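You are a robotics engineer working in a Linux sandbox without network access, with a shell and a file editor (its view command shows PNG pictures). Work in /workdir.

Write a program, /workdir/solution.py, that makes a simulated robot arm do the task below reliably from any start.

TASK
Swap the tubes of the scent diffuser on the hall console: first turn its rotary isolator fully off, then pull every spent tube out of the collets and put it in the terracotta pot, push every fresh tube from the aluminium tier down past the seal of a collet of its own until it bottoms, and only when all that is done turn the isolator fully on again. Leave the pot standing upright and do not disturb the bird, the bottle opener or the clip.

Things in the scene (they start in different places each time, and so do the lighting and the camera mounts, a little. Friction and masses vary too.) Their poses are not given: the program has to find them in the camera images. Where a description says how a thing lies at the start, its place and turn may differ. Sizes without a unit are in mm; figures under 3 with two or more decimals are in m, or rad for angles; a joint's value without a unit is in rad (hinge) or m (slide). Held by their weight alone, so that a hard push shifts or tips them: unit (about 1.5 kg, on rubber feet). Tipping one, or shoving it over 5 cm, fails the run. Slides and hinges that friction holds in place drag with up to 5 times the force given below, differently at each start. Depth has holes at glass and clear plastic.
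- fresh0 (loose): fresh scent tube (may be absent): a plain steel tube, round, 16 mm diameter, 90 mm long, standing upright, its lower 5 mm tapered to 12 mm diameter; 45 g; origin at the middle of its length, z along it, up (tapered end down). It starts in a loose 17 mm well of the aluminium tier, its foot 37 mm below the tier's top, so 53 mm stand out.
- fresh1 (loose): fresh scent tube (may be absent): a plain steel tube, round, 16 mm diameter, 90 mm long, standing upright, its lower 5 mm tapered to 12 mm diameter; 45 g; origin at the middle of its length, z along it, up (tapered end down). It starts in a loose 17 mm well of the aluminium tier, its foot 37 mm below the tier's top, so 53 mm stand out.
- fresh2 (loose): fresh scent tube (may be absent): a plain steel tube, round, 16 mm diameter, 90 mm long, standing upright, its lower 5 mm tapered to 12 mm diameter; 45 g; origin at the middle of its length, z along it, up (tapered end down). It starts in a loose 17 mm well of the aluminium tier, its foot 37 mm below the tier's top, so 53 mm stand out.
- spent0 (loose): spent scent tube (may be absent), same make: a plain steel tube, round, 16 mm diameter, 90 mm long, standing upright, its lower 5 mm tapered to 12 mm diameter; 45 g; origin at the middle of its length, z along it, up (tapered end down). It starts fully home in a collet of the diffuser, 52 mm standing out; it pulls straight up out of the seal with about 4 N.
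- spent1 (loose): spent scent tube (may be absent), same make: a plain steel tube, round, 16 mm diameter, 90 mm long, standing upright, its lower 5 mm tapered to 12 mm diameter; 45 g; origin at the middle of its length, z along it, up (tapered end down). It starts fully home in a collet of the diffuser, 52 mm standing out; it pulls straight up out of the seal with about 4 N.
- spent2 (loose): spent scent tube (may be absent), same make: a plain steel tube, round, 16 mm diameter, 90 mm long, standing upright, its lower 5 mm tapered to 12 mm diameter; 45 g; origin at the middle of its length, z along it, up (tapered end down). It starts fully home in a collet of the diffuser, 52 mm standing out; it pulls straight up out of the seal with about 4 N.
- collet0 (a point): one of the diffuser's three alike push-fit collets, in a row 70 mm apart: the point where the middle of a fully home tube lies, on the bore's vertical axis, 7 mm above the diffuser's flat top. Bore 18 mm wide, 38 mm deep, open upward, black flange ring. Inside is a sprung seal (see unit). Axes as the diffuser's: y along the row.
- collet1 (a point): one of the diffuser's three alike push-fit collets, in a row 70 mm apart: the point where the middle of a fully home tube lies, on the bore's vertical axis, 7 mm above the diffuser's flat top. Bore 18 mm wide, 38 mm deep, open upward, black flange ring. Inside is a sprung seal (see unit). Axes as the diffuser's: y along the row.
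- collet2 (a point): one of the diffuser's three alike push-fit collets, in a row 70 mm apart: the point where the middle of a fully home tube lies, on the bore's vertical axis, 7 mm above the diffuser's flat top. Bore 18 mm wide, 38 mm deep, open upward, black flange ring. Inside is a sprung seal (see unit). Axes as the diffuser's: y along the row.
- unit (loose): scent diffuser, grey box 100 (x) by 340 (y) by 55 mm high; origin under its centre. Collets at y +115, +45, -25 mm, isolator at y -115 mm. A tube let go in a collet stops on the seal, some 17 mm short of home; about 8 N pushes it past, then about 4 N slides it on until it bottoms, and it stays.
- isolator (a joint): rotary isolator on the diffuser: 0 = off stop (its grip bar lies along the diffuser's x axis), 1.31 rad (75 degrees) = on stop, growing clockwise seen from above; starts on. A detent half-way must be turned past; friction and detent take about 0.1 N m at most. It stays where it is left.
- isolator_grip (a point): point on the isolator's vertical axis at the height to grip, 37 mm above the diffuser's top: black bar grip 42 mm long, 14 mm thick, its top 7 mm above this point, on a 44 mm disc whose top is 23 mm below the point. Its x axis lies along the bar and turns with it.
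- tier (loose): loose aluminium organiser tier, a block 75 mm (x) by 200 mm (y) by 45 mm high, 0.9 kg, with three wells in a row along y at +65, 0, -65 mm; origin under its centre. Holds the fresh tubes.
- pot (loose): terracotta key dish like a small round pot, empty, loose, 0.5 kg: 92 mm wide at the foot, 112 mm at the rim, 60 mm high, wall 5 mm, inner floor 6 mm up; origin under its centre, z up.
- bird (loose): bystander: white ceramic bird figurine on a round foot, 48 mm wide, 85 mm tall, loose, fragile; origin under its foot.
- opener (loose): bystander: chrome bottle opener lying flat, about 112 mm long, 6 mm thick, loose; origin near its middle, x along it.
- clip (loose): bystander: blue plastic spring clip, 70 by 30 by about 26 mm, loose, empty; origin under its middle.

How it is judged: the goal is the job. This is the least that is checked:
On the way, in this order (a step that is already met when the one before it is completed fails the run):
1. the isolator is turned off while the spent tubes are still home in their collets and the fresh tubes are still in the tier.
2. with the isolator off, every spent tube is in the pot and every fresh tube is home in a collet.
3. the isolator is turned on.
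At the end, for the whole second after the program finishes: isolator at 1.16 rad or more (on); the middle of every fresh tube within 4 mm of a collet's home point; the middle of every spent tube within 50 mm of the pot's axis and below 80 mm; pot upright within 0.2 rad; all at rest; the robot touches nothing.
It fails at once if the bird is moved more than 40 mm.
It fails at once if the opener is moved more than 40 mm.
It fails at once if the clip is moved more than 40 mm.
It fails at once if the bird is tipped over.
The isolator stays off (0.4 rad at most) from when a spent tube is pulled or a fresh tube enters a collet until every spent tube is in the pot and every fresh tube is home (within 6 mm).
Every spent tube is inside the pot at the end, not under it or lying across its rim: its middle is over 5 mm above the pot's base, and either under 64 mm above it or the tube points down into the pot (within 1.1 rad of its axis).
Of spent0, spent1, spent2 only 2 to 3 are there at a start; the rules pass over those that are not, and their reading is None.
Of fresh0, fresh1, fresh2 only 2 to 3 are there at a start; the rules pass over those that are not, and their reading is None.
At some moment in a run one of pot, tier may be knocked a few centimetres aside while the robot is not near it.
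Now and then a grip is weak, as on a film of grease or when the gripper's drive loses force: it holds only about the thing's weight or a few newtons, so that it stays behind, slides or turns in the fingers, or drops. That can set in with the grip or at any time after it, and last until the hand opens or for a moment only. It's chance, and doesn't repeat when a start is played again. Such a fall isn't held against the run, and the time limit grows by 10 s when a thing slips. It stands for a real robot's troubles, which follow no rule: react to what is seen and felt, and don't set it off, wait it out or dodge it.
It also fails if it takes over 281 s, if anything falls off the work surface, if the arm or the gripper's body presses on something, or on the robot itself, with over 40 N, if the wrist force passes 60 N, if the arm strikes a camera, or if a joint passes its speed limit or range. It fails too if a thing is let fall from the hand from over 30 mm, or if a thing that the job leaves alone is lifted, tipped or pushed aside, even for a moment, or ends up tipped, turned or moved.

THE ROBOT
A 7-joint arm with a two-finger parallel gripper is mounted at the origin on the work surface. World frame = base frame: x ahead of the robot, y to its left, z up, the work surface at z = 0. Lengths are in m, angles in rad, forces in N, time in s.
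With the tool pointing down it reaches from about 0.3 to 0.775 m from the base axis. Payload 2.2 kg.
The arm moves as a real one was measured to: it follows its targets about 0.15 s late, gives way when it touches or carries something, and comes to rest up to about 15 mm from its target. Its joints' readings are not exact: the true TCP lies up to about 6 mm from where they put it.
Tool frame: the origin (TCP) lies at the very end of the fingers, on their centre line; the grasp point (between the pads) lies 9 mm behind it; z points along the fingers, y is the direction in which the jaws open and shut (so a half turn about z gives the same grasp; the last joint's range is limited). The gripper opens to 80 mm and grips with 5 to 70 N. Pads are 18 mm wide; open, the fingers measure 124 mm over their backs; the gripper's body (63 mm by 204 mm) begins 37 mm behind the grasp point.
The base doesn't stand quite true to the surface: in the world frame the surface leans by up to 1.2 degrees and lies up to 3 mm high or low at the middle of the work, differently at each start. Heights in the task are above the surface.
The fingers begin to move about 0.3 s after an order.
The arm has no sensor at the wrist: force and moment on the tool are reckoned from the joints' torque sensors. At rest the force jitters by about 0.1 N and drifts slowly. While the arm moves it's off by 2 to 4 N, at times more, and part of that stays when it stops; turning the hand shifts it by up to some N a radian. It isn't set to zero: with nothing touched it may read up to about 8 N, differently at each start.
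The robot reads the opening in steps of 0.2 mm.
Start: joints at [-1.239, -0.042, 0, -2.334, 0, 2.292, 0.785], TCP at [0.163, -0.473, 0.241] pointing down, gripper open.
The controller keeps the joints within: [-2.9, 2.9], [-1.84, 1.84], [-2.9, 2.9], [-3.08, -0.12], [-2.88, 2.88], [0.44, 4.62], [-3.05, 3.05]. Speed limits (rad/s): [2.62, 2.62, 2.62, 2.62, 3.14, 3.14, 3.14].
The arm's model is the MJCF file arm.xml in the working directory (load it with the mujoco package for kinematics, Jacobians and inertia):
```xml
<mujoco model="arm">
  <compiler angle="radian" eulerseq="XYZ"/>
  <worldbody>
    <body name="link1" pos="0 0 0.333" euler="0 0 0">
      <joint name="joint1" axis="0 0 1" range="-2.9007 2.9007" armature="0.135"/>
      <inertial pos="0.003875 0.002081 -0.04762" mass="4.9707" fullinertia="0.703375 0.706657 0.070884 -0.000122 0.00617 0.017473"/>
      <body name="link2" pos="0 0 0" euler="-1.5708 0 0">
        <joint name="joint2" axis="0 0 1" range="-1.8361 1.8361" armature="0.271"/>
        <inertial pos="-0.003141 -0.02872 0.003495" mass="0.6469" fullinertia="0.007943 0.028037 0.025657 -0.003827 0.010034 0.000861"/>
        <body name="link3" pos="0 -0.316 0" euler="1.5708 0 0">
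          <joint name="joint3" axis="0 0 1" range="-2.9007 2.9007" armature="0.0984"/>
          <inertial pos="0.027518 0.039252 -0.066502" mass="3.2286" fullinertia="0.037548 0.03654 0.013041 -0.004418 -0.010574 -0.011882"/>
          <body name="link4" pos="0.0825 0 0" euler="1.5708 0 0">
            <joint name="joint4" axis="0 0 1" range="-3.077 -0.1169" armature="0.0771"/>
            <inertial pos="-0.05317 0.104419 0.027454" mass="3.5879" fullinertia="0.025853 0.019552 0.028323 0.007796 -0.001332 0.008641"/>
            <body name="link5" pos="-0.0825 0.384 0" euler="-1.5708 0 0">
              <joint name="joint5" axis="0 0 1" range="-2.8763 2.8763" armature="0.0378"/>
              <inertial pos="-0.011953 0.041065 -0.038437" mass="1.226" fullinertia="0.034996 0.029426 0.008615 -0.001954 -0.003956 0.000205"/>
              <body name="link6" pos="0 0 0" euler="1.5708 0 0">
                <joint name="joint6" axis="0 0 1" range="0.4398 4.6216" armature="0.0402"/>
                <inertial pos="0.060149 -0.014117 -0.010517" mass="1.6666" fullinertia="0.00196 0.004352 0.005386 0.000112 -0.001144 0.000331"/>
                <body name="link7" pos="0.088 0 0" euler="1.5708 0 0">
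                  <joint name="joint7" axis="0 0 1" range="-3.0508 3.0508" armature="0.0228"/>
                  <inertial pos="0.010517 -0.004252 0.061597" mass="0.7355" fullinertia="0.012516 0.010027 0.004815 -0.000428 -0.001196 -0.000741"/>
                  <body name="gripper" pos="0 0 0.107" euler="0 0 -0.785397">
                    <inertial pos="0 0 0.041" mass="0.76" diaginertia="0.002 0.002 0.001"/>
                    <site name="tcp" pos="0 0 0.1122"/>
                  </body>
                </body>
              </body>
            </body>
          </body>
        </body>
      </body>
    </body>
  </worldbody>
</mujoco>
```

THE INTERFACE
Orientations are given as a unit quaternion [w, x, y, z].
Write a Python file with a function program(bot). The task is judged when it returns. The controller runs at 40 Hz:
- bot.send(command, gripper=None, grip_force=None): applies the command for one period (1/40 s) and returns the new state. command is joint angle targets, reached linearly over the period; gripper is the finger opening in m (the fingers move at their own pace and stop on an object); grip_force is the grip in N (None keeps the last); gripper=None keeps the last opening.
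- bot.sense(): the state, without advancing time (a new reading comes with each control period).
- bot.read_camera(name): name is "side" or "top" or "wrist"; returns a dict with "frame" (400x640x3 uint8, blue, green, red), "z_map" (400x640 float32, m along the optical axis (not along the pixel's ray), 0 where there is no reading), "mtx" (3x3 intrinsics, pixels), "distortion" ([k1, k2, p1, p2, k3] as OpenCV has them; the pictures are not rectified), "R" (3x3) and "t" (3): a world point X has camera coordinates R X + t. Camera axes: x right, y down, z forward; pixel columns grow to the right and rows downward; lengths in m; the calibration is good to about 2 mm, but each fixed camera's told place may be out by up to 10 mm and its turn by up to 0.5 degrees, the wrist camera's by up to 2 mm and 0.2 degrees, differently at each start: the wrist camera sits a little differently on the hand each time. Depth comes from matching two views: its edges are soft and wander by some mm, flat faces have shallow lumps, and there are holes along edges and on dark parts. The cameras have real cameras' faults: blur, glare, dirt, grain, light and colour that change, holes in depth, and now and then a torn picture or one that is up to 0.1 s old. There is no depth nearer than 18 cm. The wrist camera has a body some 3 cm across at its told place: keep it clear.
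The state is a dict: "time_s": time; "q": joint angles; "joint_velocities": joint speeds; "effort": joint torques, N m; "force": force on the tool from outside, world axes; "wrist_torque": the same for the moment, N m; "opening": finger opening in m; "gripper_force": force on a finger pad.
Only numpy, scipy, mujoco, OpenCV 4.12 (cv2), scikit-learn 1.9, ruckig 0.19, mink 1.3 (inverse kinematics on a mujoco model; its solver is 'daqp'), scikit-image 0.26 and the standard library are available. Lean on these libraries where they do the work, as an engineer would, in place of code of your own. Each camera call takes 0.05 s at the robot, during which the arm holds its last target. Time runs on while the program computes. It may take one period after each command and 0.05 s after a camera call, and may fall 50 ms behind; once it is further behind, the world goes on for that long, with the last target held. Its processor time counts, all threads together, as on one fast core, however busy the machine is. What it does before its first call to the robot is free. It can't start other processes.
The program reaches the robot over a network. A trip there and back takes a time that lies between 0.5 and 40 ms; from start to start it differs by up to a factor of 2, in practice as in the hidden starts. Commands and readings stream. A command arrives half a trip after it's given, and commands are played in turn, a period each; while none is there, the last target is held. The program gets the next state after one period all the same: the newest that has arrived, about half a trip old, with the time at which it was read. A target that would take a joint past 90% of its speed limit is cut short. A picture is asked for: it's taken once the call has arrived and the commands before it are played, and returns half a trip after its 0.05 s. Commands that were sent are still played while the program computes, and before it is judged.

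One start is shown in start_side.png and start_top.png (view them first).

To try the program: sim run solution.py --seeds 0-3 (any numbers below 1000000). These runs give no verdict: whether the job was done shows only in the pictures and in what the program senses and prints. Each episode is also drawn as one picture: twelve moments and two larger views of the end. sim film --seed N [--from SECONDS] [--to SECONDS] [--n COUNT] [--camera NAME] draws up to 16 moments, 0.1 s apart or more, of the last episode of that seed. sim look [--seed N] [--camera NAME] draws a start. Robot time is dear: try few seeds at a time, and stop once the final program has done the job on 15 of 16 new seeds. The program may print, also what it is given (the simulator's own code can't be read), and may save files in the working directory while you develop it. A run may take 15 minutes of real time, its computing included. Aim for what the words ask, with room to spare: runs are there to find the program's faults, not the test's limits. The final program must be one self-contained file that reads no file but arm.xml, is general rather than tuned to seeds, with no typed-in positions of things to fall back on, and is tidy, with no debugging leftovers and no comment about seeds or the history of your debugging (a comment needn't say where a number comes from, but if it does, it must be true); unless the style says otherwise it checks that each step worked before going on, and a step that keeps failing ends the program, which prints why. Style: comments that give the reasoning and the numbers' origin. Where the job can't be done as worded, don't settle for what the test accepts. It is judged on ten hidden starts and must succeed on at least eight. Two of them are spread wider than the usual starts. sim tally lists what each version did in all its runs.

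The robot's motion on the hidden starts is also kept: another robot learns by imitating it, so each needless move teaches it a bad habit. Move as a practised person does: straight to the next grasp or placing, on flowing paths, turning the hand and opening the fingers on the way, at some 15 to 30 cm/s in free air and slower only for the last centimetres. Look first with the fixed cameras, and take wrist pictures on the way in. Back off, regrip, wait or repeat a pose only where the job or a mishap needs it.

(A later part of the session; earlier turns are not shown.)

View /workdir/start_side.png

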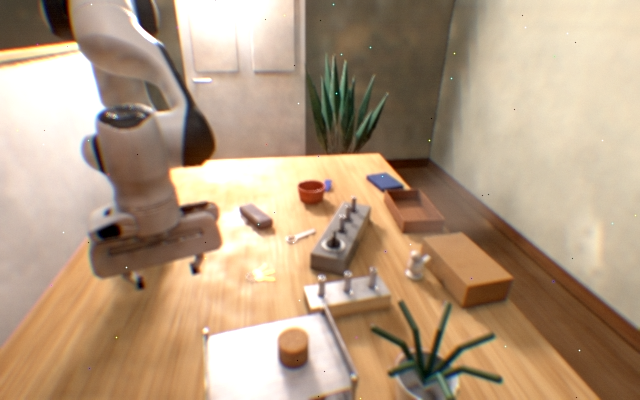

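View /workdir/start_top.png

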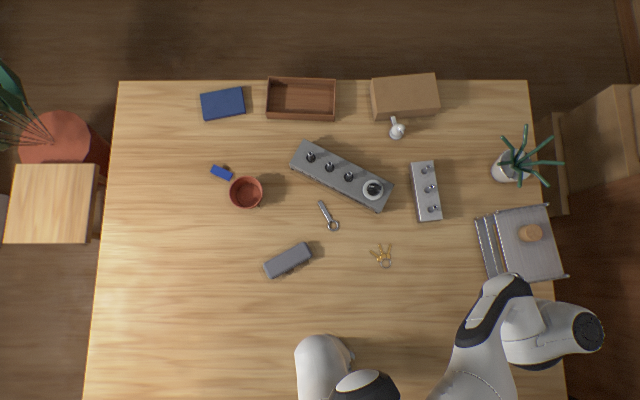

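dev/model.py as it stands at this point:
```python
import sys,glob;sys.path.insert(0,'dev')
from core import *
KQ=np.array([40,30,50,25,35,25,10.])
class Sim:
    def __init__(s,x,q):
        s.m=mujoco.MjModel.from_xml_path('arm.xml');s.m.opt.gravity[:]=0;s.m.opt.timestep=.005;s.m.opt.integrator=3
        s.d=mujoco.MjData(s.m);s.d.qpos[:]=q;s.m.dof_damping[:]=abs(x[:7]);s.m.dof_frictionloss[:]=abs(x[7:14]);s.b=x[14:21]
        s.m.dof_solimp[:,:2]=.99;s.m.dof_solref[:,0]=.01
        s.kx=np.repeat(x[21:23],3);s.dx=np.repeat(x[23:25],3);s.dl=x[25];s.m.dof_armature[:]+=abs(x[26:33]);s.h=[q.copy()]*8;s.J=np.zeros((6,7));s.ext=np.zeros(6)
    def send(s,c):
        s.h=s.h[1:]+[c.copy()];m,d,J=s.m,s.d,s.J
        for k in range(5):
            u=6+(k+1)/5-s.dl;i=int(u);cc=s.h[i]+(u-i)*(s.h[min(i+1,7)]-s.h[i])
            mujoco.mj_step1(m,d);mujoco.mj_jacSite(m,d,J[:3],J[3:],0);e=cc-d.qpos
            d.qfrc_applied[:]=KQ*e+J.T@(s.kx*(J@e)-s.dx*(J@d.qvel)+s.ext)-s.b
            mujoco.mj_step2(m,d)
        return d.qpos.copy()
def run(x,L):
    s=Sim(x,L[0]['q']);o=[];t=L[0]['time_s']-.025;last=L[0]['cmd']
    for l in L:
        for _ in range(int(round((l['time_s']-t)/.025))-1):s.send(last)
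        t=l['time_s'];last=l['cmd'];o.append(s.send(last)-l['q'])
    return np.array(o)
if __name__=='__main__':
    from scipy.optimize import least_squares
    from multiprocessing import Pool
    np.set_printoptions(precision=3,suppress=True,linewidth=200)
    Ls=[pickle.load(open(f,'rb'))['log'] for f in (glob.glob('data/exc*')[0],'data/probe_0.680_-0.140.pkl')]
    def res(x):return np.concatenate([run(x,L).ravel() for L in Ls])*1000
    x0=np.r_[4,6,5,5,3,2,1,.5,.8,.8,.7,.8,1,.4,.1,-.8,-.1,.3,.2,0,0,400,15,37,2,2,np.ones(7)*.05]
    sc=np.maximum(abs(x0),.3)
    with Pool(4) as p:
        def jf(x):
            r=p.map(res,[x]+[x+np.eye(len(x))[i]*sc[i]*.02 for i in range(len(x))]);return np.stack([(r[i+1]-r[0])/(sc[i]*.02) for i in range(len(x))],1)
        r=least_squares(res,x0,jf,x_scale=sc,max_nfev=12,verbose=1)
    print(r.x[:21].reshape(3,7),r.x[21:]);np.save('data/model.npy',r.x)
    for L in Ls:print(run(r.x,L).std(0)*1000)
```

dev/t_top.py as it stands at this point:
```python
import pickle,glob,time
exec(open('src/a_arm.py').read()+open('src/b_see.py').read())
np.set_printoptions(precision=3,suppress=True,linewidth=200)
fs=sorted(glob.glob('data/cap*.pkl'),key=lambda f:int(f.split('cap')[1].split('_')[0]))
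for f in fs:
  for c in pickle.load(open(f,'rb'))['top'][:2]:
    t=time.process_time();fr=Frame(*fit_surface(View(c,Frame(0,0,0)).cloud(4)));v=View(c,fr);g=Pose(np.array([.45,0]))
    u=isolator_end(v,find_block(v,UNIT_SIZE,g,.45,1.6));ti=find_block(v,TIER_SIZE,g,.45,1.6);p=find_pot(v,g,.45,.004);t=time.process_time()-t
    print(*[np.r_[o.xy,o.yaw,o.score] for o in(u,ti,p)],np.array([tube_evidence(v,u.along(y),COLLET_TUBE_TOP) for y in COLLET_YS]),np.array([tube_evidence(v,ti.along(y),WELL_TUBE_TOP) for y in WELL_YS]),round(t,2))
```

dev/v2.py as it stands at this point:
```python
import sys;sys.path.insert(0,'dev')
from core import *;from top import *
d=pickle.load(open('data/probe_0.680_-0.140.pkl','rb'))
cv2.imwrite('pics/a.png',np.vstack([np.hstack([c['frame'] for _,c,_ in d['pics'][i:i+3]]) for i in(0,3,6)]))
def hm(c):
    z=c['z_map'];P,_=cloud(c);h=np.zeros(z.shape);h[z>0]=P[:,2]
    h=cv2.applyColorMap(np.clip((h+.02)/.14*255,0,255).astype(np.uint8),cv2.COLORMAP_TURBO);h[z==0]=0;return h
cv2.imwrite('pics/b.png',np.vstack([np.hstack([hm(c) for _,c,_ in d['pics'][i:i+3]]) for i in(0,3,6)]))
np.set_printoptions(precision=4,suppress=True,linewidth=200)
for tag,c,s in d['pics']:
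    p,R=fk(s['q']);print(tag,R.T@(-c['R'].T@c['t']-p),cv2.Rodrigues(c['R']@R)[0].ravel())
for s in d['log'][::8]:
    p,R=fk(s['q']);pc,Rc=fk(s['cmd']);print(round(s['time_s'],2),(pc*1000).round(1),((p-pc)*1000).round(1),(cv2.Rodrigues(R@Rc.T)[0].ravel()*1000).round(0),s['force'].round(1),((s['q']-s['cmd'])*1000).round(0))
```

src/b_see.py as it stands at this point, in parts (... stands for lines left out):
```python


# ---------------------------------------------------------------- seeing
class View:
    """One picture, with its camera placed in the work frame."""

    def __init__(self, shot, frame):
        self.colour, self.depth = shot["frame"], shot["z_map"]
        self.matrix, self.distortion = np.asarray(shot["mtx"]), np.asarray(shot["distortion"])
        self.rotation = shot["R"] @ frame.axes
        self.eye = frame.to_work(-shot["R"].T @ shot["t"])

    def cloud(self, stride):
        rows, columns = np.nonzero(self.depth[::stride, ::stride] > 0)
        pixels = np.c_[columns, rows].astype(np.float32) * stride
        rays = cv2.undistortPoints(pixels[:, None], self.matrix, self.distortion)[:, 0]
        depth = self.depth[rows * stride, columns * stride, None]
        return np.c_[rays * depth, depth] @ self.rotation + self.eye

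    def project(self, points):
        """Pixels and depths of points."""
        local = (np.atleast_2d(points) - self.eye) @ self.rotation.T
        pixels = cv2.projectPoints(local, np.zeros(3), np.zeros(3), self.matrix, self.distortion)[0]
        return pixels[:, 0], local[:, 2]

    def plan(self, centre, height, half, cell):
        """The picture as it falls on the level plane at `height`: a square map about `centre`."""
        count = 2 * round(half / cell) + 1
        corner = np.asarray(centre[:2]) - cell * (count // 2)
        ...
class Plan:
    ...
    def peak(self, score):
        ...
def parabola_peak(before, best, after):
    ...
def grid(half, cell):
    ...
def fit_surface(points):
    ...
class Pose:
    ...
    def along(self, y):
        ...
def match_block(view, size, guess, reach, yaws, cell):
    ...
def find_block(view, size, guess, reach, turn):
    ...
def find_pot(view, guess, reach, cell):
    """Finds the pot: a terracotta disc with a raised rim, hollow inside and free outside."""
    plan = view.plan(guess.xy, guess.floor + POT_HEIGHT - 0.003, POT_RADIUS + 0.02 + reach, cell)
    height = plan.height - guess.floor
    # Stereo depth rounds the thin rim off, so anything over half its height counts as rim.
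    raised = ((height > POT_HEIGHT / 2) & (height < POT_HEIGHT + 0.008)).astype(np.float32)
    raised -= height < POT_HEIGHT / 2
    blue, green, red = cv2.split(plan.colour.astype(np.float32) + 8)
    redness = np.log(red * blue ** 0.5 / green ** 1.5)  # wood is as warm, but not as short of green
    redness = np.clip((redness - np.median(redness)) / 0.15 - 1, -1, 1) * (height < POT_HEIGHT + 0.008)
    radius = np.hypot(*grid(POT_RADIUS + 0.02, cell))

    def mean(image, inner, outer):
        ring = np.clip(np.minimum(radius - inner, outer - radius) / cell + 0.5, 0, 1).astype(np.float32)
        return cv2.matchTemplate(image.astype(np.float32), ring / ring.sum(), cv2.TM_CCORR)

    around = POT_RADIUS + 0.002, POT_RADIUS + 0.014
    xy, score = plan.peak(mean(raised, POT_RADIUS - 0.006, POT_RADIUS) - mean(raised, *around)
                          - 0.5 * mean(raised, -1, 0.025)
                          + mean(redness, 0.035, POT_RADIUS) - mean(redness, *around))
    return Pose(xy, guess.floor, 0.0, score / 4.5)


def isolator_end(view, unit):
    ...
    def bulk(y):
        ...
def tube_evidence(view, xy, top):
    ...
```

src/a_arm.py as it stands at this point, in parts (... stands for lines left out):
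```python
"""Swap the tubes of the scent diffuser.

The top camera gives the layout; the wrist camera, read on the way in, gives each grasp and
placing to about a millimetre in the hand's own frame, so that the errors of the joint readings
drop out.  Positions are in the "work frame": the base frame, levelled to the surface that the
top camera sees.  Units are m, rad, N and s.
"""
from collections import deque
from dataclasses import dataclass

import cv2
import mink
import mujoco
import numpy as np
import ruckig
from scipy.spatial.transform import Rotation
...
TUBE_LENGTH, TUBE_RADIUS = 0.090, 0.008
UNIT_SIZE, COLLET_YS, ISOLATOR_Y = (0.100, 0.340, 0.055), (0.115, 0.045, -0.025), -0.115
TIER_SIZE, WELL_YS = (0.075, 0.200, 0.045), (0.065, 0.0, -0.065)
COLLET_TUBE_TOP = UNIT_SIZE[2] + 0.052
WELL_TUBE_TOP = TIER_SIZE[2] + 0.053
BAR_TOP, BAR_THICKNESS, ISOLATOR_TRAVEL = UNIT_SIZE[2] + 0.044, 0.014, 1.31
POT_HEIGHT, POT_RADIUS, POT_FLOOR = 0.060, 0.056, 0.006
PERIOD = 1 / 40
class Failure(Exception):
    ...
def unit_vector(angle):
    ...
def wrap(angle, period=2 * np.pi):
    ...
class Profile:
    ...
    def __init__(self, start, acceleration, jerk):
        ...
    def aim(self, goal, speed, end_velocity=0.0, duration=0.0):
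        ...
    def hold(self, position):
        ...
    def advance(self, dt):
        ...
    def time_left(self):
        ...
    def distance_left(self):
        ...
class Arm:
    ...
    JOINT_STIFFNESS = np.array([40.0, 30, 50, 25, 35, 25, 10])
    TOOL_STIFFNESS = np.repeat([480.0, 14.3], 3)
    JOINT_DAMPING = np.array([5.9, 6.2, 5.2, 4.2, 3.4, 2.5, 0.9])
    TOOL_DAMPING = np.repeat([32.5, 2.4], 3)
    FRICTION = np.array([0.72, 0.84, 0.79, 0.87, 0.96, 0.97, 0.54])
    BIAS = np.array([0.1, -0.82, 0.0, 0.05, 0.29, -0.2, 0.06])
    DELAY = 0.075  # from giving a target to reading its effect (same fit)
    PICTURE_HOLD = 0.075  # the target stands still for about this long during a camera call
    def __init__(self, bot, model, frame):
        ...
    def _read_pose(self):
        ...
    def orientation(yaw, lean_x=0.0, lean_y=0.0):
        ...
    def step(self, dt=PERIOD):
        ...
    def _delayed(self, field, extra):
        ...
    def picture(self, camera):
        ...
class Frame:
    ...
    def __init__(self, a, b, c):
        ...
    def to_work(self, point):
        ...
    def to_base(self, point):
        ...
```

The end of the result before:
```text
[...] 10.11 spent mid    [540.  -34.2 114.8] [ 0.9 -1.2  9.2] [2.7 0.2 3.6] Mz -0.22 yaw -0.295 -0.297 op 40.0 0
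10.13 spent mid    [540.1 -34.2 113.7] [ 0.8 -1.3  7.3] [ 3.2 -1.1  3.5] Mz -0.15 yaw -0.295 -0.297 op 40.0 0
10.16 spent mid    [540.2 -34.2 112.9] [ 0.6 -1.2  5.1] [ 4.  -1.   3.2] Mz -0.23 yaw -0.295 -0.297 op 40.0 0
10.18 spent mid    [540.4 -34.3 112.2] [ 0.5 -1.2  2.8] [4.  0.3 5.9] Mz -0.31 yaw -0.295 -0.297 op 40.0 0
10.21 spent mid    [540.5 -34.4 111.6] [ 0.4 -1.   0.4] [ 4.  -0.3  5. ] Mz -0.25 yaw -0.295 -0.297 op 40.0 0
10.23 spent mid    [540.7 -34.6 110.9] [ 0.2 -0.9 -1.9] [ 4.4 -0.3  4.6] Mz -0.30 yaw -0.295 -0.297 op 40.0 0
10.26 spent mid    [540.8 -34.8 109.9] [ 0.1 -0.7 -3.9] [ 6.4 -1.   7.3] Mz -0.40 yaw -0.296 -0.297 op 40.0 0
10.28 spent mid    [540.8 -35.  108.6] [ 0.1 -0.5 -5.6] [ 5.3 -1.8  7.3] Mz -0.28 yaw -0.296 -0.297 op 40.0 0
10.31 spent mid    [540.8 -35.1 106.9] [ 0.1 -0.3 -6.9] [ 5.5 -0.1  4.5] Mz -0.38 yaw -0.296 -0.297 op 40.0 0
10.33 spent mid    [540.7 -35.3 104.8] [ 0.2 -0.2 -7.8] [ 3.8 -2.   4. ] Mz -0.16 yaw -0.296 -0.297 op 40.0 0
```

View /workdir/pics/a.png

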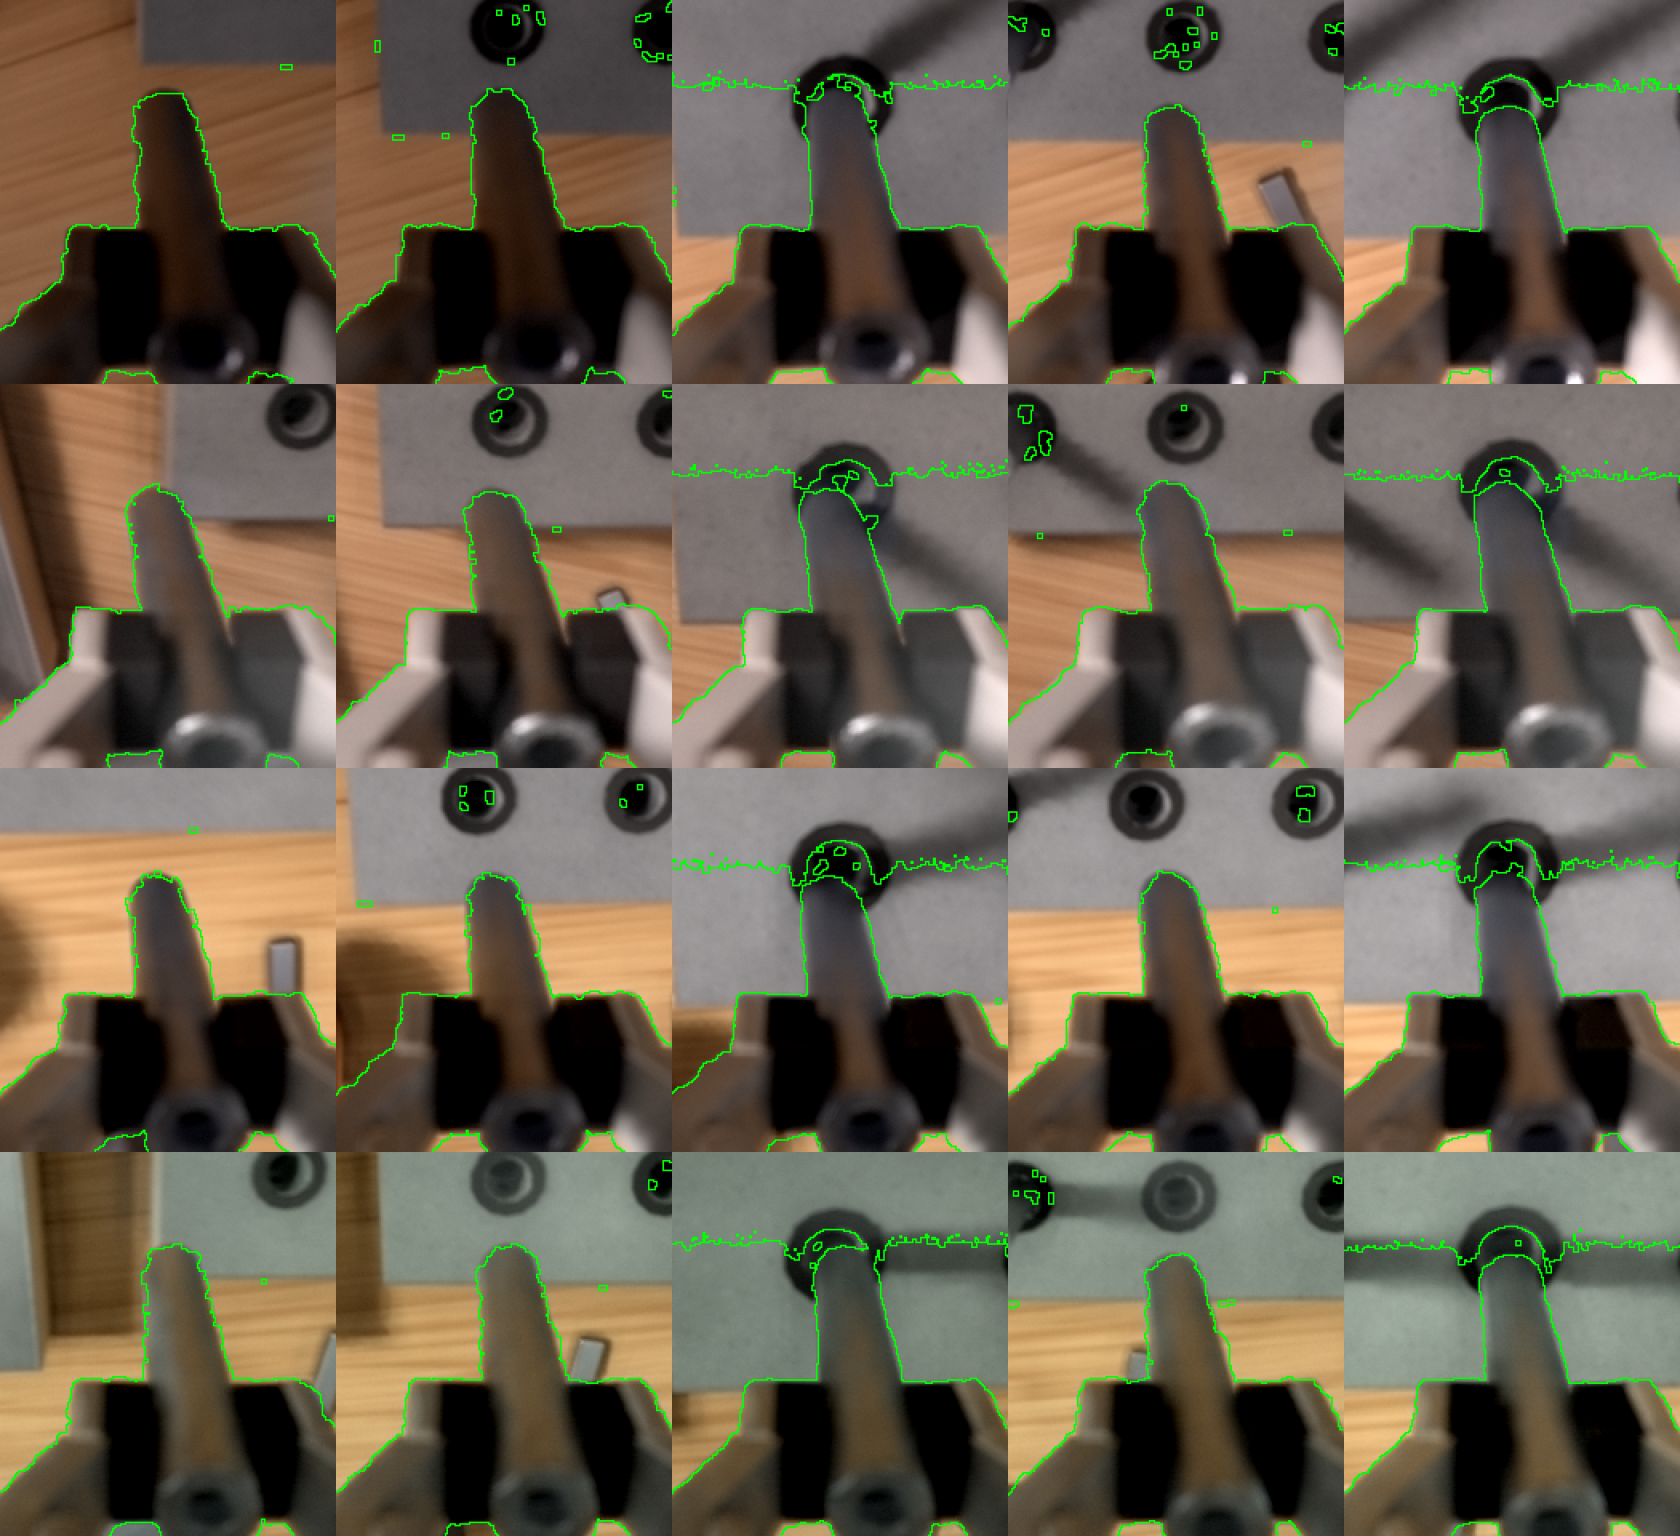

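```bash
cd /workdir; export OMP_NUM_THREADS=1 OPENBLAS_NUM_THREADS=1; cat > dev/model2.py <<'E'
import sys,glob;sys.path.insert(0,'dev')
from model import *
class Sim2(Sim):
    def __init__(s,x,q):
        super().__init__(x,q);s.x=x
    def send(s,c):
        D.qpos[:]=s.d.qpos;D.qvel[:]=0;mujoco.mj_forward(M,D);g=D.qfrc_bias;x=s.x
        f=abs(x[7:14]).copy();f[1]+=x[33]*(abs(g[1])-35);f[3]+=x[34]*(abs(g[3])-20);s.m.dof_frictionloss[:]=abs(f)
        s.b=x[14:21].copy();s.b[1]+=x[35]*(abs(g[1])-35);s.b[3]+=x[36]*(abs(g[3])-20)
        return super().send(c)
def run(x,L):
    s=Sim2(x,L[0]['q']);s.h=[L[0]['cmd']]*8;o=[];t=L[0]['time_s']-.025;last=L[0]['cmd'];carry=0
    for l in L:
        carry+=(l['time_s']-t)/.025-1;n=int(round(carry));carry-=n
        for _ in range(n):s.send(last)
        t=l['time_s'];last=l['cmd'];e=s.send(last)-l['q'];o.append(e*(n==0))
    return np.array(o)
Ls=[]
for d in glob.glob('data/r[0-9]*'):
    L=pickle.load(open(d+'/log.pkl','rb'))['log'];cur=[];k=0
    for i,l in enumerate(L):
        if l['opening']>.0385 and not l['tag'].endswith('close'):cur.append(l)
        else:
            if len(cur)>80:
                k+=1
                if k%2:Ls.append(cur)
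            cur=[]
if __name__=='__main__':
    from scipy.optimize import least_squares
    from multiprocessing import Pool
    np.set_printoptions(precision=3,suppress=True,linewidth=200)
    Ls.append(pickle.load(open(glob.glob('data/exc*')[0],'rb'))['log'])
    def res(x):return np.concatenate([run(x,L)[8:].ravel() for L in Ls])*1000
    x0=np.r_[np.load('data/model.npy'),0,0,0,0];sc=np.maximum(abs(x0),.3);sc[33:]=.03
    print(len(Ls),np.vstack([run(x0,L) for L in Ls]).std(0)*1000)
    with Pool(4) as p:
        def jf(x):
            r=p.map(res,[x]+[x+np.eye(len(x))[i]*sc[i]*.02 for i in range(len(x))]);return np.stack([(r[i+1]-r[0])/(sc[i]*.02) for i in range(len(x))],1)
        r=least_squares(res,x0,jf,x_scale=sc,max_nfev=10,loss='soft_l1',f_scale=3)
    print(r.x[:21].reshape(3,7),r.x[21:]);np.save('data/model2.npy',r.x)
    print(np.vstack([run(r.x,L) for L in Ls]).std(0)*1000)
E
python dev/model2.py
cat > dev/ortho.py <<'E'
exec(open('dev/lib.py').read());exec(open('src/a_arm.py').read()+open('src/b_see.py').read())
def frame(L):
    fr=Frame(0,0,0);fr.axes=L['axes'];fr.origin=L['origin'];return fr
def lev(p,L):
    w=View(p,frame(L));pos=L['log'][p['i']-1]['pos'];pl=fit_surface(w.cloud(8));E=Rotation.from_rotvec([-pl[1],pl[0],0]).as_matrix();w.eye=pos+E@(w.eye-pos);w.rotation=w.rotation@E.T
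    pl=fit_surface(w.cloud(8));return w,pos,pl@np.r_[pos[:2],1]
E
python - <<'E'
exec(open('dev/ortho.py').read())
ims=[]
for d in('r604_1220','r1593_956','r2215_6754','r3106_2561'):
    L,P=load('data/'+d)
    print([round(p['st']['time_s']-L['log'][p['i']-1]['time_s'],3) for p in P[1:12]])
    for t,k,h,half in(('iso2 near',0,.063,.045),('iso2 mid',0,.063,.045),('spent mid',0,.056,.025),('collet mid',0,.056,.025),('fresh mid',0,.098,.016),('fresh mid',1,.098,.016),('fresh near',1,.098,.016),('spent mid',1,.107,.016)):
        p=[p for p in P if p['tag']==t][k];w,pos,fl=lev(p,L);pl=w.plan(pos,fl+h,half,half/120);ims.append(pl.colour)
        if t=='iso2 near':
            pl=w.plan(pos,fl+.06,.045,.003);print(np.round((pl.height[:,15]-fl)*1000),np.round((pl.height[15]-fl)*1000))
    p=[p for p in P if p['tag']=='collet near'][0];w,pos,fl=lev(p,L);pl=w.plan(pos,fl+.056,.024,.002);print(((pl.height[:,12]-fl)*1000))
sheet(ims,8,'pics/a.png',1)
E
```

View /workdir/pics/a.png

```text
16 [2.797 3.173 2.187 3.676 3.902 3.837 4.166]
[[ 5.421  7.316  5.29   3.543  3.453  2.534  1.003]
 [ 0.755  0.857  0.726  0.747  0.794  0.969  0.469]
 [ 0.039 -1.097 -0.038  0.292  0.287 -0.092  0.098]] [535.612  14.737  31.01    2.312   3.496  -0.006   0.015  -0.008  -0.004  -0.006   0.034   0.025   0.022   0.012  -0.01    0.013]
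[2.618 2.663 1.742 2.835 3.247 3.162 2.891]
[0.075, 0.083, 0.083, 0.083, 0.083, 0.175, 0.083, 0.075, 0.083, 0.233, 0.075]
[56. 63. nan 68. 66. 65. 67. 69. 69. 70. 70. 70. 69. 69. 69. 69. 70. 70. 65. 62. 62. 61. 62. 59. 55. 55. 56. 57. 55. 55. 54.] [60. 62. 61. 61. 67. 69. nan nan nan nan 98. 89. 70. 69. 68. 69. 68. 68. 62. 62. 62. 59. 55. 55. 56. 54. 56. 54. 56. 55. 55.]
[  nan 122.2  70.4  54.4  55.6  55.3  55.7  54.8  56.6  57.8  56.8  58.1  57.9  57.1  57.4  56.6  56.9  56.5  56.1  54.9  54.9  54.5  55.3  56.5  55.4]
[0.075, 0.067, 0.067, 0.075, 0.067, 0.075, 0.067, 0.067, 0.075, 0.067, 0.067]
[56. 56. 55. 54. 56. 60. 62. 61. 61. 60. 65. 68. 69. 70. 69. 69. 68. 66. 61. 61. 62. 62. 62. 60. 56. 55. 55. 55. 56. 55. 48.] [ 62.  nan  69.  70.  nan 100.  99.  99.  99. 100.  93.  75.  70.  70.  70.  69.  63.  61.  61.  61.  60.  56.  55.  55.  56.  56.  55.  55.  56.  55.  56.]
[55.4 55.3 54.9 55.  55.3 56.  55.3 55.9 56.2 55.4 56.2 56.5 55.8 55.8 57.3 56.6 57.5 55.6 56.7 57.9 55.  56.1 56.  55.4 55.3]
[0.075, 0.075, 0.075, 0.075, 0.075, 0.075, 0.075, 0.075, 0.075, 0.075, 0.075]
[56. 55. 55. 56. 59. 61. 62. 62. 67. 69. 69. 69. 70. 68. 70. 69. 71. 70. 69. 63. 63. 60. 60. 62. 59. 56. 56. 56. 54. 55. 57.] [ 61.  62.  63.  69.  69.  71.  99.  99.  99. 100.  99.  95.  72.  nan  70.  69.  70.  67.  60.  61.  61.  61.  54.  54.  56.  55.  56.  56.  56.  56.  55.]
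[55.3 54.9 55.8 55.3 55.4 55.5 54.8 55.9 56.4 56.8 56.2 54.8  nan 46.4 42.6  nan  nan  nan 36.7 49.2 56.7 56.5  nan 55.8 54.6]
[0.083, 0.083, 0.083, 0.083, 0.083, 0.083, 0.083, 0.083, 0.083, 0.083, 0.083]
[55. 58. 62. 61. 61. 61. 67. 67. 70. 69. 69. 70. 69. 70. 68. 70. 68. 65. 62. 61. 62. 61. 59. 56. 55. 56. 55. 56. 56. 53. 34.] [61. 62. 62. 65. 69. 70. nan 93. 94. 94. 94. 92. 77. 68. 68. 70. 67. 61. 61. 61. 61. 56. 56. 56. 55. 56. 55. 56. 55. 56. 56.]
[55.3 54.8 55.6 55.6 56.  55.9 55.5 55.9 56.8 55.  56.7 56.8 56.4 56.9 56.2 57.1 57.8 56.1 56.6 56.9 55.5 53.4 55.  56.2 56.2]
```

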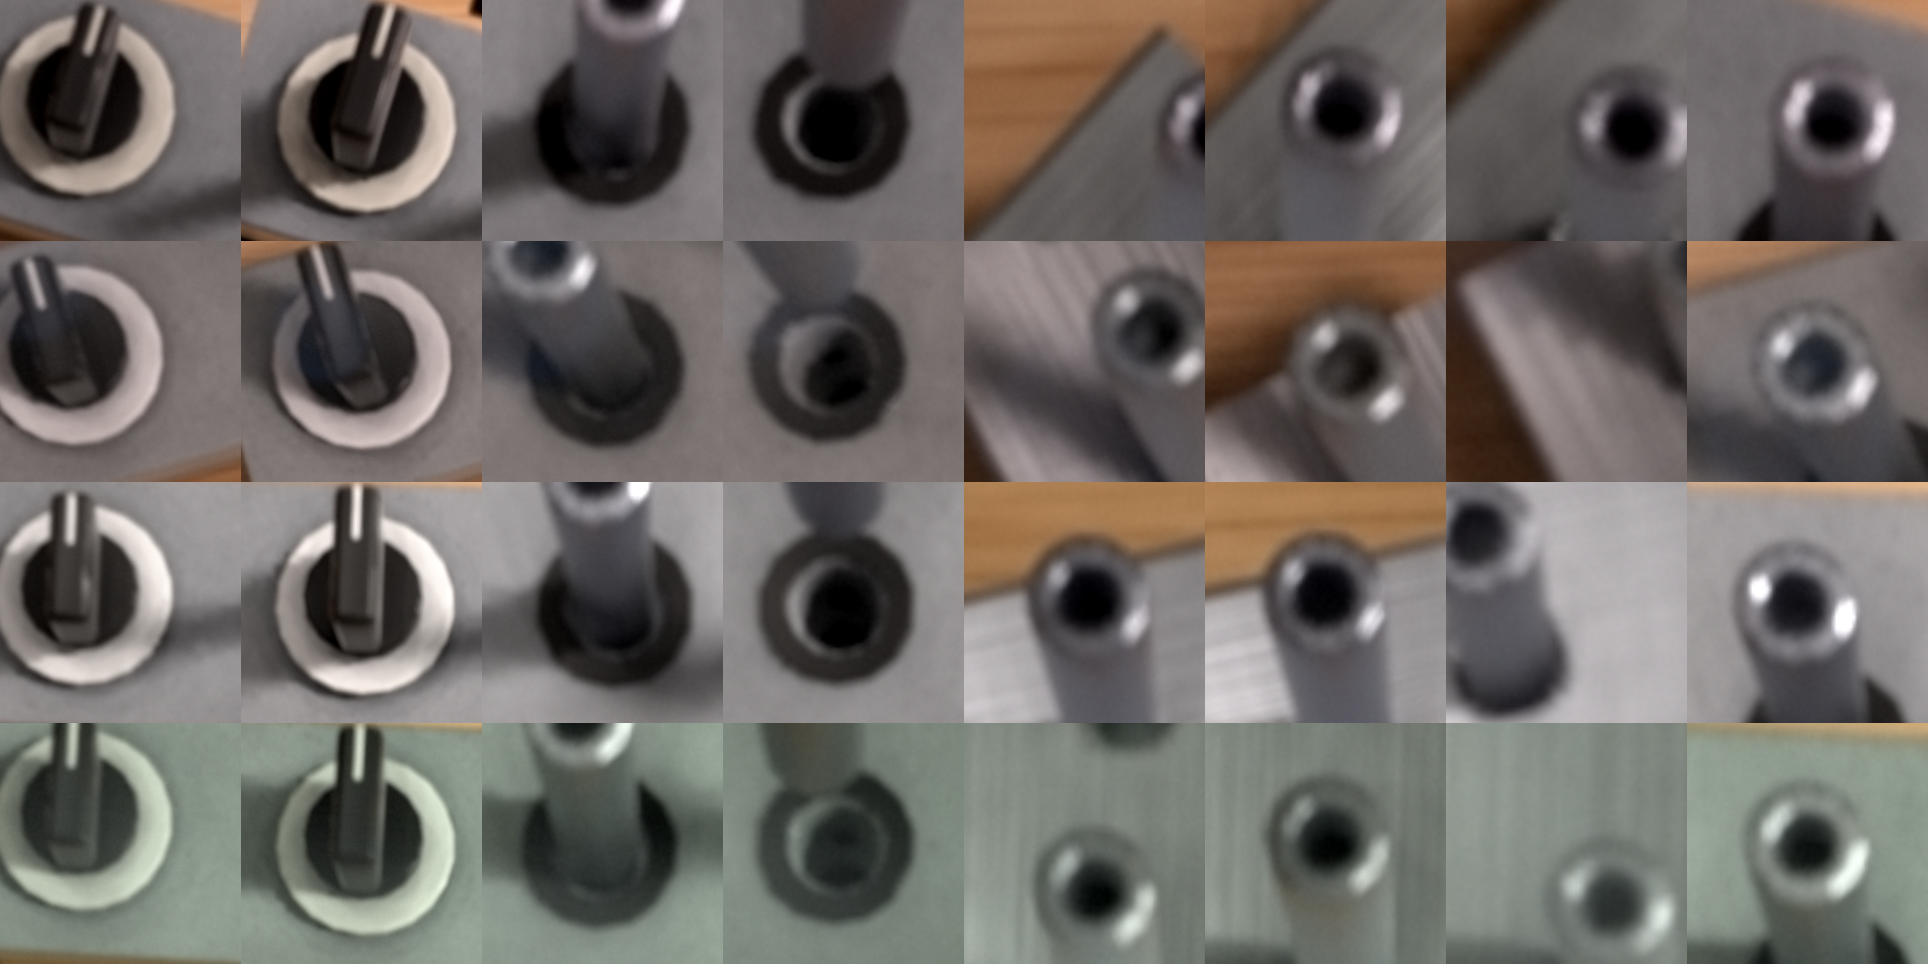

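```bash
cd /workdir; export OMP_NUM_THREADS=1 OPENBLAS_NUM_THREADS=1; python - <<'E'
s=open('src/b_see.py').read()
s=s.replace('''    """One picture, with its camera placed in the work frame."""

    def __init__(self, shot, frame):
        self.colour, self.depth = shot["frame"], shot["z_map"]
        self.matrix, self.distortion = np.asarray(shot["mtx"]), np.asarray(shot["distortion"])
        self.rotation = shot["R"] @ frame.axes
        self.eye = frame.to_work(-shot["R"].T @ shot["t"])
''','''    """One picture, with its camera placed in the work frame."""

    def __init__(self, shot, frame):
        self.colour, self.depth = shot["frame"], shot["z_map"]
        self.matrix, self.distortion = np.asarray(shot["mtx"]), np.asarray(shot["distortion"])
        self.rotation = shot["R"] @ frame.axes
        self.eye = frame.to_work(-shot["R"].T @ shot["t"])
        self.floor = 0.0  # height of the surface, as this picture has it

    def placed(self, rotation, eye):
        """The same picture with its camera placed otherwise."""
        other = copy.copy(self)
        other.rotation, other.eye = rotation, eye
        return other

    def turned(self, rotation_vector, pivot):
        turn = Rotation.from_rotvec(rotation_vector).as_matrix()
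        return self.placed(self.rotation @ turn.T, pivot + turn @ (self.eye - pivot))
''')
s=s.replace("* (height < POT_HEIGHT + 0.008)\n    radius","* ~(height > POT_HEIGHT + 0.008)\n    radius")
s+='''

# Circles seen in colour, as (radius, sense): the sense is +1 where it gets brighter outward, -1
# where darker and 0 where either may be.  Radii and heights were measured in wrist pictures.
FLANGE_EDGES, FLANGE_HEIGHT = [(0.0157, 1)], UNIT_SIZE[2] + 0.001
DIAL_EDGES, DIAL_HEIGHT = [(0.033, -1)], UNIT_SIZE[2] + 0.006  # the white ring under the isolator
TUBE_END_EDGES = [(0.0044, 1), (TUBE_RADIUS, 0)]  # the dark bore, and the outside
CIRCLE_SCORE = 0.3


def find_circle(view, edges, guess, height, reach):
    """The centre of concentric edges on a level plane, and the share of them that is seen."""
    outer = max(radius for radius, _ in edges)
    cell = 0.0004 if outer < 0.01 else 0.0006
    half = outer + 3 * cell
    plan = view.plan(guess, view.floor + height, half + reach, cell)
    grey = cv2.GaussianBlur(np.log(plan.colour.mean(axis=2, dtype=np.float32) + 20), (0, 0), 1.2)
    along_x, along_y = np.gradient(grey)
    # Edges count by their direction, hardly by their strength, so that glints and shadows don't pull.
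    strength = np.hypot(along_x, along_y) + 1e-6
    weight = strength / (strength + 0.02)
    angle = np.arctan2(along_y, along_x)
    field = np.dstack([np.cos(angle), np.sin(angle), np.cos(2 * angle), np.sin(2 * angle)]) * weight[..., None]
    a, b = grid(half, cell)
    angle, pattern = np.arctan2(b, a), np.zeros(a.shape + (4,), np.float32)
    for radius, sense in edges:
        ring = np.exp(-0.5 * ((np.hypot(a, b) - radius) / cell) ** 2)
        ring /= ring.sum() * len(edges)
        if sense:
            pattern[..., :2] += np.dstack([np.cos(angle), np.sin(angle)]) * (sense * ring[..., None])
        else:
            pattern[..., 2:] += np.dstack([np.cos(2 * angle), np.sin(2 * angle)]) * ring[..., None]
    return plan.peak(cv2.matchTemplate(field.astype(np.float32), pattern, cv2.TM_CCORR))


def held_tube_outline(view, foot):
    """How far the held tube's outline lies from that of a tube whose foot is at `foot`.

    `view` is placed in the tool frame.  The tube is too near for depth, so it shows as a hole
    in the depth map.  Returns the shift along tool z and y within the tube's plane, and a score.
    """
    swap = [2, 1, 0]  # makes the plane x = const, which faces the camera, the "level" one
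    view, foot = view.placed(view.rotation[:, swap], view.eye[swap]), foot[swap]
    circle = np.array([[0, *unit_vector(angle)] for angle in np.linspace(0, 2 * np.pi, 24)])
    body = foot + np.vstack([circle * 0.006, circle * TUBE_RADIUS - [0.005, 0, 0], circle * TUBE_RADIUS - [0.05, 0, 0]])
    outline = (view.eye + (body - view.eye) * ((foot[2] - view.eye[2]) / (body[:, 2:] - view.eye[2])))[:, :2]
    centre, cell, half = np.array([outline[:, 0].max() - 0.012, foot[1]]), 0.0005, 0.02
    inside = np.zeros(grid(half, cell)[0].shape, np.uint8)
    corners = np.round((outline - centre + half)[:, ::-1] / cell * 16).astype(np.int32)
    cv2.fillConvexPoly(inside, cv2.convexHull(corners), 1, shift=4)
    depth_in = cv2.distanceTransform(inside, cv2.DIST_L2, 3) - cv2.distanceTransform(1 - inside, cv2.DIST_L2, 3)
    pattern = (depth_in * np.exp(-0.5 * (depth_in * cell / 0.002) ** 2)).astype(np.float32)
    plan = view.plan(centre, foot[2], half + 0.032, cell)
    near = np.where(plan.height < foot[2] - 0.01, -1, 1).astype(np.float32)
    score = cv2.matchTemplate(near, pattern / abs(pattern).sum(), cv2.TM_CCORR)
    middle = score.shape[1] // 2
    place, score = plan.peak(score[:, middle - 12:middle + 13])
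    return place - centre, score
'''
open('src/b_see.py','w').write(s)
s=open('src/a_arm.py').read();s=s.replace("from collections","import copy\nfrom collections");open('src/a_arm.py','w').write(s)
E
cat > dev/t_fine.py <<'E'
exec(open('dev/ortho.py').read())
np.set_printoptions(precision=1)
RM=Rotation.from_rotvec([0.2651,0.2656,-1.5549]).as_matrix();EM=np.array([0.0706,-0.0156,-0.0929])
for d in('r604_1220','r1593_956','r2215_6754','r3106_2561'):
    L,P=load('data/'+d);print(d);line=''
    for p in P[1:-1]:
        kind,ph=p['tag'].split();w,pos,fl=lev(p,L);w.floor=fl;t=time.process_time()
        j=next(i for i in range(p['i'],len(L['log'])) if L['log'][i]['tag'].split()[-1] in('turn','pull','lift','release','open'));end=L['log'][j]['pos']
        if ph=='far':line+=f'\n{kind:7s}'
        if kind!='pot' and ph!='low':
            e,h={'iso':(DIAL_EDGES,DIAL_HEIGHT),'iso2':(DIAL_EDGES,DIAL_HEIGHT),'fresh':(TUBE_END_EDGES,WELL_TUBE_TOP)}.get(kind,(FLANGE_EDGES,FLANGE_HEIGHT))
            xy,sc=find_circle(w,e,end,h,.014);line+=f' | {(xy-end[:2])*1000} {sc:.2f} f{fl*1000:.1f}'
            if kind=='spent' and ph=='mid':
                xy,sc=find_circle(w,TUBE_END_EDGES,end,COLLET_TUBE_TOP,.014);line+=f' top {(xy-end[:2])*1000} {sc:.2f} wrong {find_circle(w,TUBE_END_EDGES,end,COLLET_TUBE_TOP+.017,.003)[1]:.2f} {find_circle(w,TUBE_END_EDGES,end+[0,.03,0],COLLET_TUBE_TOP,.012)[1]:.2f} {find_circle(w,FLANGE_EDGES,end+[0,.035,0],FLANGE_HEIGHT,.012)[1]:.2f}'
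        if kind=='pot':
            o=find_pot(w,Pose(end[:2],fl),.06,.003);line+=f' | {(o.xy-end[:2])*1000} {o.score:.2f}'
        if kind in('pot','collet') and ph!='low':
            sh,sc=held_tube_outline(w.placed(RM,EM),np.array([0,0,.062]));line+=f' T{sh*1000} {sc:.2f}'
        if ph=='mid':line+=f' {(time.process_time()-t)*1000:.0f}ms'
    print(line)
E
python dev/t_fine.py
```

```text
r604_1220

iso     | [-1.4  5.3] 0.71 f2.5 | [0.7 3.4] 0.75 f2.5 | [0.8 4.2] 0.75 f2.2 28ms
spent   | [-6.2  1.4] 0.83 f2.6 | [-3.8  1.1] 0.69 f2.6 | [-3.6  1.8] 0.77 f2.4 top [-3.9  2.8] 0.71 wrong 0.25 0.14 0.09 56ms
pot     | [27.   0.4] 0.85 T[-8.5 -2.3] 0.93 | [24.3  1.8] 0.87 T[-8.3 -2.2] 0.83 | [24.4  2.4] 0.78 T[-9.6 -2.3] 0.91 19ms
spent   | [-2.8 -1.8] 0.65 f2.8 | [-2.4 -0.5] 0.71 f2.8 | [-2.2 -0.5] 0.79 f2.7 top [-1.7  0.5] 0.71 wrong 0.11 0.20 0.14 63ms
pot     | [2.3 0.8] 0.72 T[-2.7 -0.6] 0.87 | [-1.6  1.2] 0.81 T[-3.4 -0.8] 0.84 | [-1.6  2.5] 0.74 T[-2.9 -0.6] 0.93 20ms
fresh   | [-2.3 -1.4] 0.67 f3.2 | [ 0.4 -1.4] 0.63 f3.4 | [ 1.9 -0.7] 0.65 f3.4 14ms
collet  | [ 3.7 -0.3] 0.90 f2.8 T[ 8.1 -0.3] 0.88 | [ 1.2 -1.3] 0.92 f2.9 T[ 7.9 -0.4] 0.91 | [ 1.  -1.2] 0.78 f2.8 T[-7.  -0.4] 0.58 15ms
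fresh   | [-4.2  0.1] 0.55 f3.6 | [-1.6  0.5] 0.62 f3.6 | [-2.   0.8] 0.65 f3.4 13ms
collet  | [0.5 0.5] 0.89 f2.6 T[-6.6 -1.7] 0.93 | [-2.2 -0. ] 0.89 f2.7 T[-6.1 -1.5] 0.91 | [-2.3  0.3] 0.86 f2.6 T[-5.4 -1.6] 0.89 16ms
fresh   | [-4.8  0.8] 0.62 f3.5 | [-2.1  1. ] 0.58 f3.5 | [-1.9  1.3] 0.63 f3.4 15ms
collet  | [-1.2 -9. ] 0.85 f2.5 T[-6.2 -2.1] 0.85 | [-3.3  0.4] 0.88 f2.6 T[-6.3 -2.5] 0.88 | [-3.2  0.8] 0.86 f2.5 T[-6.9 -2.3] 0.88 15ms
iso2    | [0.5 1.5] 0.71 f2.5 | [-2.2  1.9] 0.75 f2.4 | [-2.6  2.5] 0.74 f2.2 21ms
r1593_956

iso     | [-3.6  4.2] 0.69 f5.2 | [-1.7  2.1] 0.73 f5.2 | [-1.9  2.9] 0.73 f5.2 21ms
spent   | [-3.3 -1.6] 0.81 f5.4 | [-2.3 -0.7] 0.60 f5.3 | [-1.2  0.1] 0.74 f5.2 top [-0.2  1.4] 0.68 wrong 0.08 0.33 0.07 61ms
pot     | [27.2 -0.5] 0.85 T[ 1.5 -0.9] 0.90 | [24.   0.2] 0.83 T[ 0.5 -1. ] 0.89 | [23.3  1.3] 0.76 T[ 0.3 -1.2] 0.95 16ms
spent   | [-3.1 -1.5] 0.70 f5.3 | [-2.  -2.7] 0.62 f5.4 | [-1.  -2.1] 0.72 f5.3 top [-0.8 -0.7] 0.67 wrong 0.15 0.31 0.05 82ms
pot     | [ 1.8 -0.2] 0.74 T[0.6 0.7] 0.89 | [-1.8  0.3] 0.81 T[0.2 0.9] 0.90 | [-2.2  0.7] 0.73 T[-0.2  0.8] 0.94 21ms
spent   | [-4.7 -0. ] 0.72 f5.5 | [-2.5 -1.5] 0.61 f5.5 | [-1.7 -0.8] 0.74 f5.4 top [0.2 0.8] 0.50 wrong 0.08 0.17 0.05 59ms
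pot     | [-23.5   0.9] 0.64 T[-3.3 -0.9] 0.89 | [-27.2   0.1] 0.73 T[-1.8 -1.2] 0.89 | [-27.3   1. ] 0.59 T[-2.1 -0.9] 0.95 16ms
fresh   | [ 0.2 -6.3] 0.09 f5.8 | [-4.2  1.7] 0.57 f5.8 | [-3.6  4.6] 0.63 f5.8 17ms
collet  | [-5.  -1.8] 0.88 f5.5 T[-3.6 -3.6] 0.91 | [-7.8 -2.8] 0.88 f5.5 T[-6.8 -3. ] 0.91 | [-8.  -2.8] 0.79 f5.5 T[-4.9 -3.3] 0.84 25ms
fresh   | [-1.5 -1.5] 0.52 f5.7 | [-0.4  0.8] 0.57 f5.6 | [-0.3  2.2] 0.61 f5.4 13ms
collet  | [-0.   0.9] 0.87 f5.3 T[ 0.6 -1.6] 0.92 | [-1.9 -1.2] 0.87 f5.4 T[-0.1 -1.9] 0.89 | [-2.1 -1.1] 0.77 f5.3 T[-1.3 -1.9] 0.70 14ms
iso2    | [-0.2  1.1] 0.66 f5.1 | [-2.7 -0.2] 0.71 f5.2 | [-3.3  0.3] 0.72 f5.1 21ms
r2215_6754

iso     | [-1.5  6. ] 0.71 f3.1 | [0.3 3.5] 0.75 f3.0 | [0.5 3.6] 0.75 f3.0 20ms
spent   | [-4.2  0.1] 0.84 f3.0 | [-2.2  0.5] 0.70 f2.5 | [-1.5  0.6] 0.77 f2.4 top [-2.   1.5] 0.70 wrong 0.18 0.15 0.26 89ms
pot     | [21.6 -1.7] 0.88 T[-1.1 -1. ] 0.88 | [24.  -0.1] 0.92 T[-1.3 -1.1] 0.84 | [24.   0.1] 0.81 T[-0.9 -1.2] 0.91 15ms
spent   | [0.4 1.2] 0.72 f1.2 | [-1.8 -0.2] 0.67 f1.8 | [-1.9 -0.3] 0.77 f1.9 top [-1.6  0.4] 0.70 wrong 0.16 0.15 0.30 65ms
pot     | [-3.4 -2.9] 0.83 T[-2.   0.6] 0.93 | [-0.9 -1.2] 0.86 T[-1.   0.3] 0.89 | [-1.2 -2.9] 0.73 T[-1.   0.2] 0.89 16ms
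spent   | [-0.2  1.4] 0.73 f0.7 | [-2.1 -0.1] 0.68 f1.4 | [-2.7 -0.3] 0.78 f1.5 top [-2.4  0.5] 0.68 wrong 0.20 0.15 0.11 93ms
pot     | [-28.6  -2.6] 0.55 T[-3.2 -0.1] 0.85 | [-27.4  -0.5] 0.74 T[-1.6 -0.1] 0.90 | [-27.8   0.3] 0.61 T[-2.8  0. ] 0.89 15ms
fresh   | [0.2 1.1] 0.58 f1.5 | [-3.4  1.1] 0.69 f2.0 | [-3.3  1.4] 0.64 f2.1 14ms
collet  | [-10.4   3.8] 0.89 f1.8 T[-5.  -3.5] 0.83 | [-8.1  1.7] 0.89 f1.6 T[-6.8 -3.1] 0.85 | [-7.7  1.8] 0.86 f1.6 T[-7.6 -3.4] 0.88 17ms
fresh   | [0.3 0.4] 0.59 f2.2 | [-2.4  1.3] 0.69 f2.6 | [-2.3  1.8] 0.64 f2.6 18ms
collet  | [-5.4  2.4] 0.86 f2.3 T[-4.9 -2.5] 0.88 | [-3.1  0.5] 0.88 f2.0 T[-6.1 -2.5] 0.88 | [-2.6  0.9] 0.85 f1.9 T[-3.9 -2.5] 0.90 19ms
fresh   | [ 0.4 -0.3] 0.58 f2.7 | [-2.3  0.7] 0.70 f3.2 | [-2.2  1.3] 0.65 f3.2 17ms
collet  | [-11.8   3.9] 0.87 f2.7 T[-10.6  -3.8] 0.87 | [-9.6  2.2] 0.87 f2.4 T[-11.4  -3.8] 0.86 | [-9.2  2.5] 0.86 f2.4 T[-11.1  -3.8] 0.89 19ms
iso2    | [0.9 3. ] 0.70 f2.4 | [-1.5  2.8] 0.73 f2.9 | [-1.9  3. ] 0.74 f3.0 21ms
r3106_2561

iso     | [-2.5  5.4] 0.68 f-1.5 | [-0.9  3.3] 0.71 f-1.2 | [-0.6  3.4] 0.71 f-1.1 21ms
spent   | [-4.  -1.7] 0.74 f-0.8 | [-2.4 -0.9] 0.65 f-0.8 | [-1.8 -0.5] 0.75 f-0.8 top [-1.4  0.8] 0.69 wrong 0.12 0.08 0.26 90ms
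pot     | [27.3 -0. ] 0.87 T[-1.6 -0.5] 0.90 | [25.  1.] 0.89 T[-1.3 -0.5] 0.89 | [25.1  1.6] 0.79 T[-1.5 -0.5] 0.95 16ms
spent   | [-5.5  0.4] 0.72 f-0.9 | [-3.3 -1.6] 0.64 f-0.7 | [-2.9 -1.1] 0.75 f-0.7 top [-2.5  0.3] 0.69 wrong 0.22 0.12 0.13 74ms
pot     | [2.3 0.5] 0.75 T[-4.7 -0.2] 0.87 | [-1.2  1.1] 0.82 T[-4.4  0.1] 0.89 | [-0.8  2. ] 0.77 T[-4.4  0.1] 0.90 20ms
fresh   | [-2.9  1. ] 0.63 f-0.9 | [-0.5  0.5] 0.69 f-0.8 | [ 1.1 -1.6] 0.62 f-0.4 17ms
collet  | [ 1.6 -1.7] 0.85 f-0.8 T[4.8 1.8] 0.88 | [-1.  -1.7] 0.83 f-0.7 T[4.1 1.9] 0.88 | [-0.8 -1.4] 0.74 f-0.7 T[1.6 1.6] 0.66 15ms
fresh   | [-4.6  1.6] 0.58 f-0.1 | [-1.9  0.5] 0.58 f0.2 | [-1.5  0.4] 0.64 f0.3 17ms
collet  | [-0.2 -2.4] 0.86 f-0.8 T[-3.3 -0.6] 0.90 | [-2.9 -1.7] 0.82 f-0.8 T[-3.3 -0.6] 0.89 | [-2.7 -1.1] 0.83 f-0.8 T[-3.3 -0.7] 0.91 15ms
iso2    | [0.1 1.1] 0.65 f-1.2 | [-3.   0.8] 0.70 f-1.1 | [-3.   1.7] 0.70 f-1.1 21ms
```

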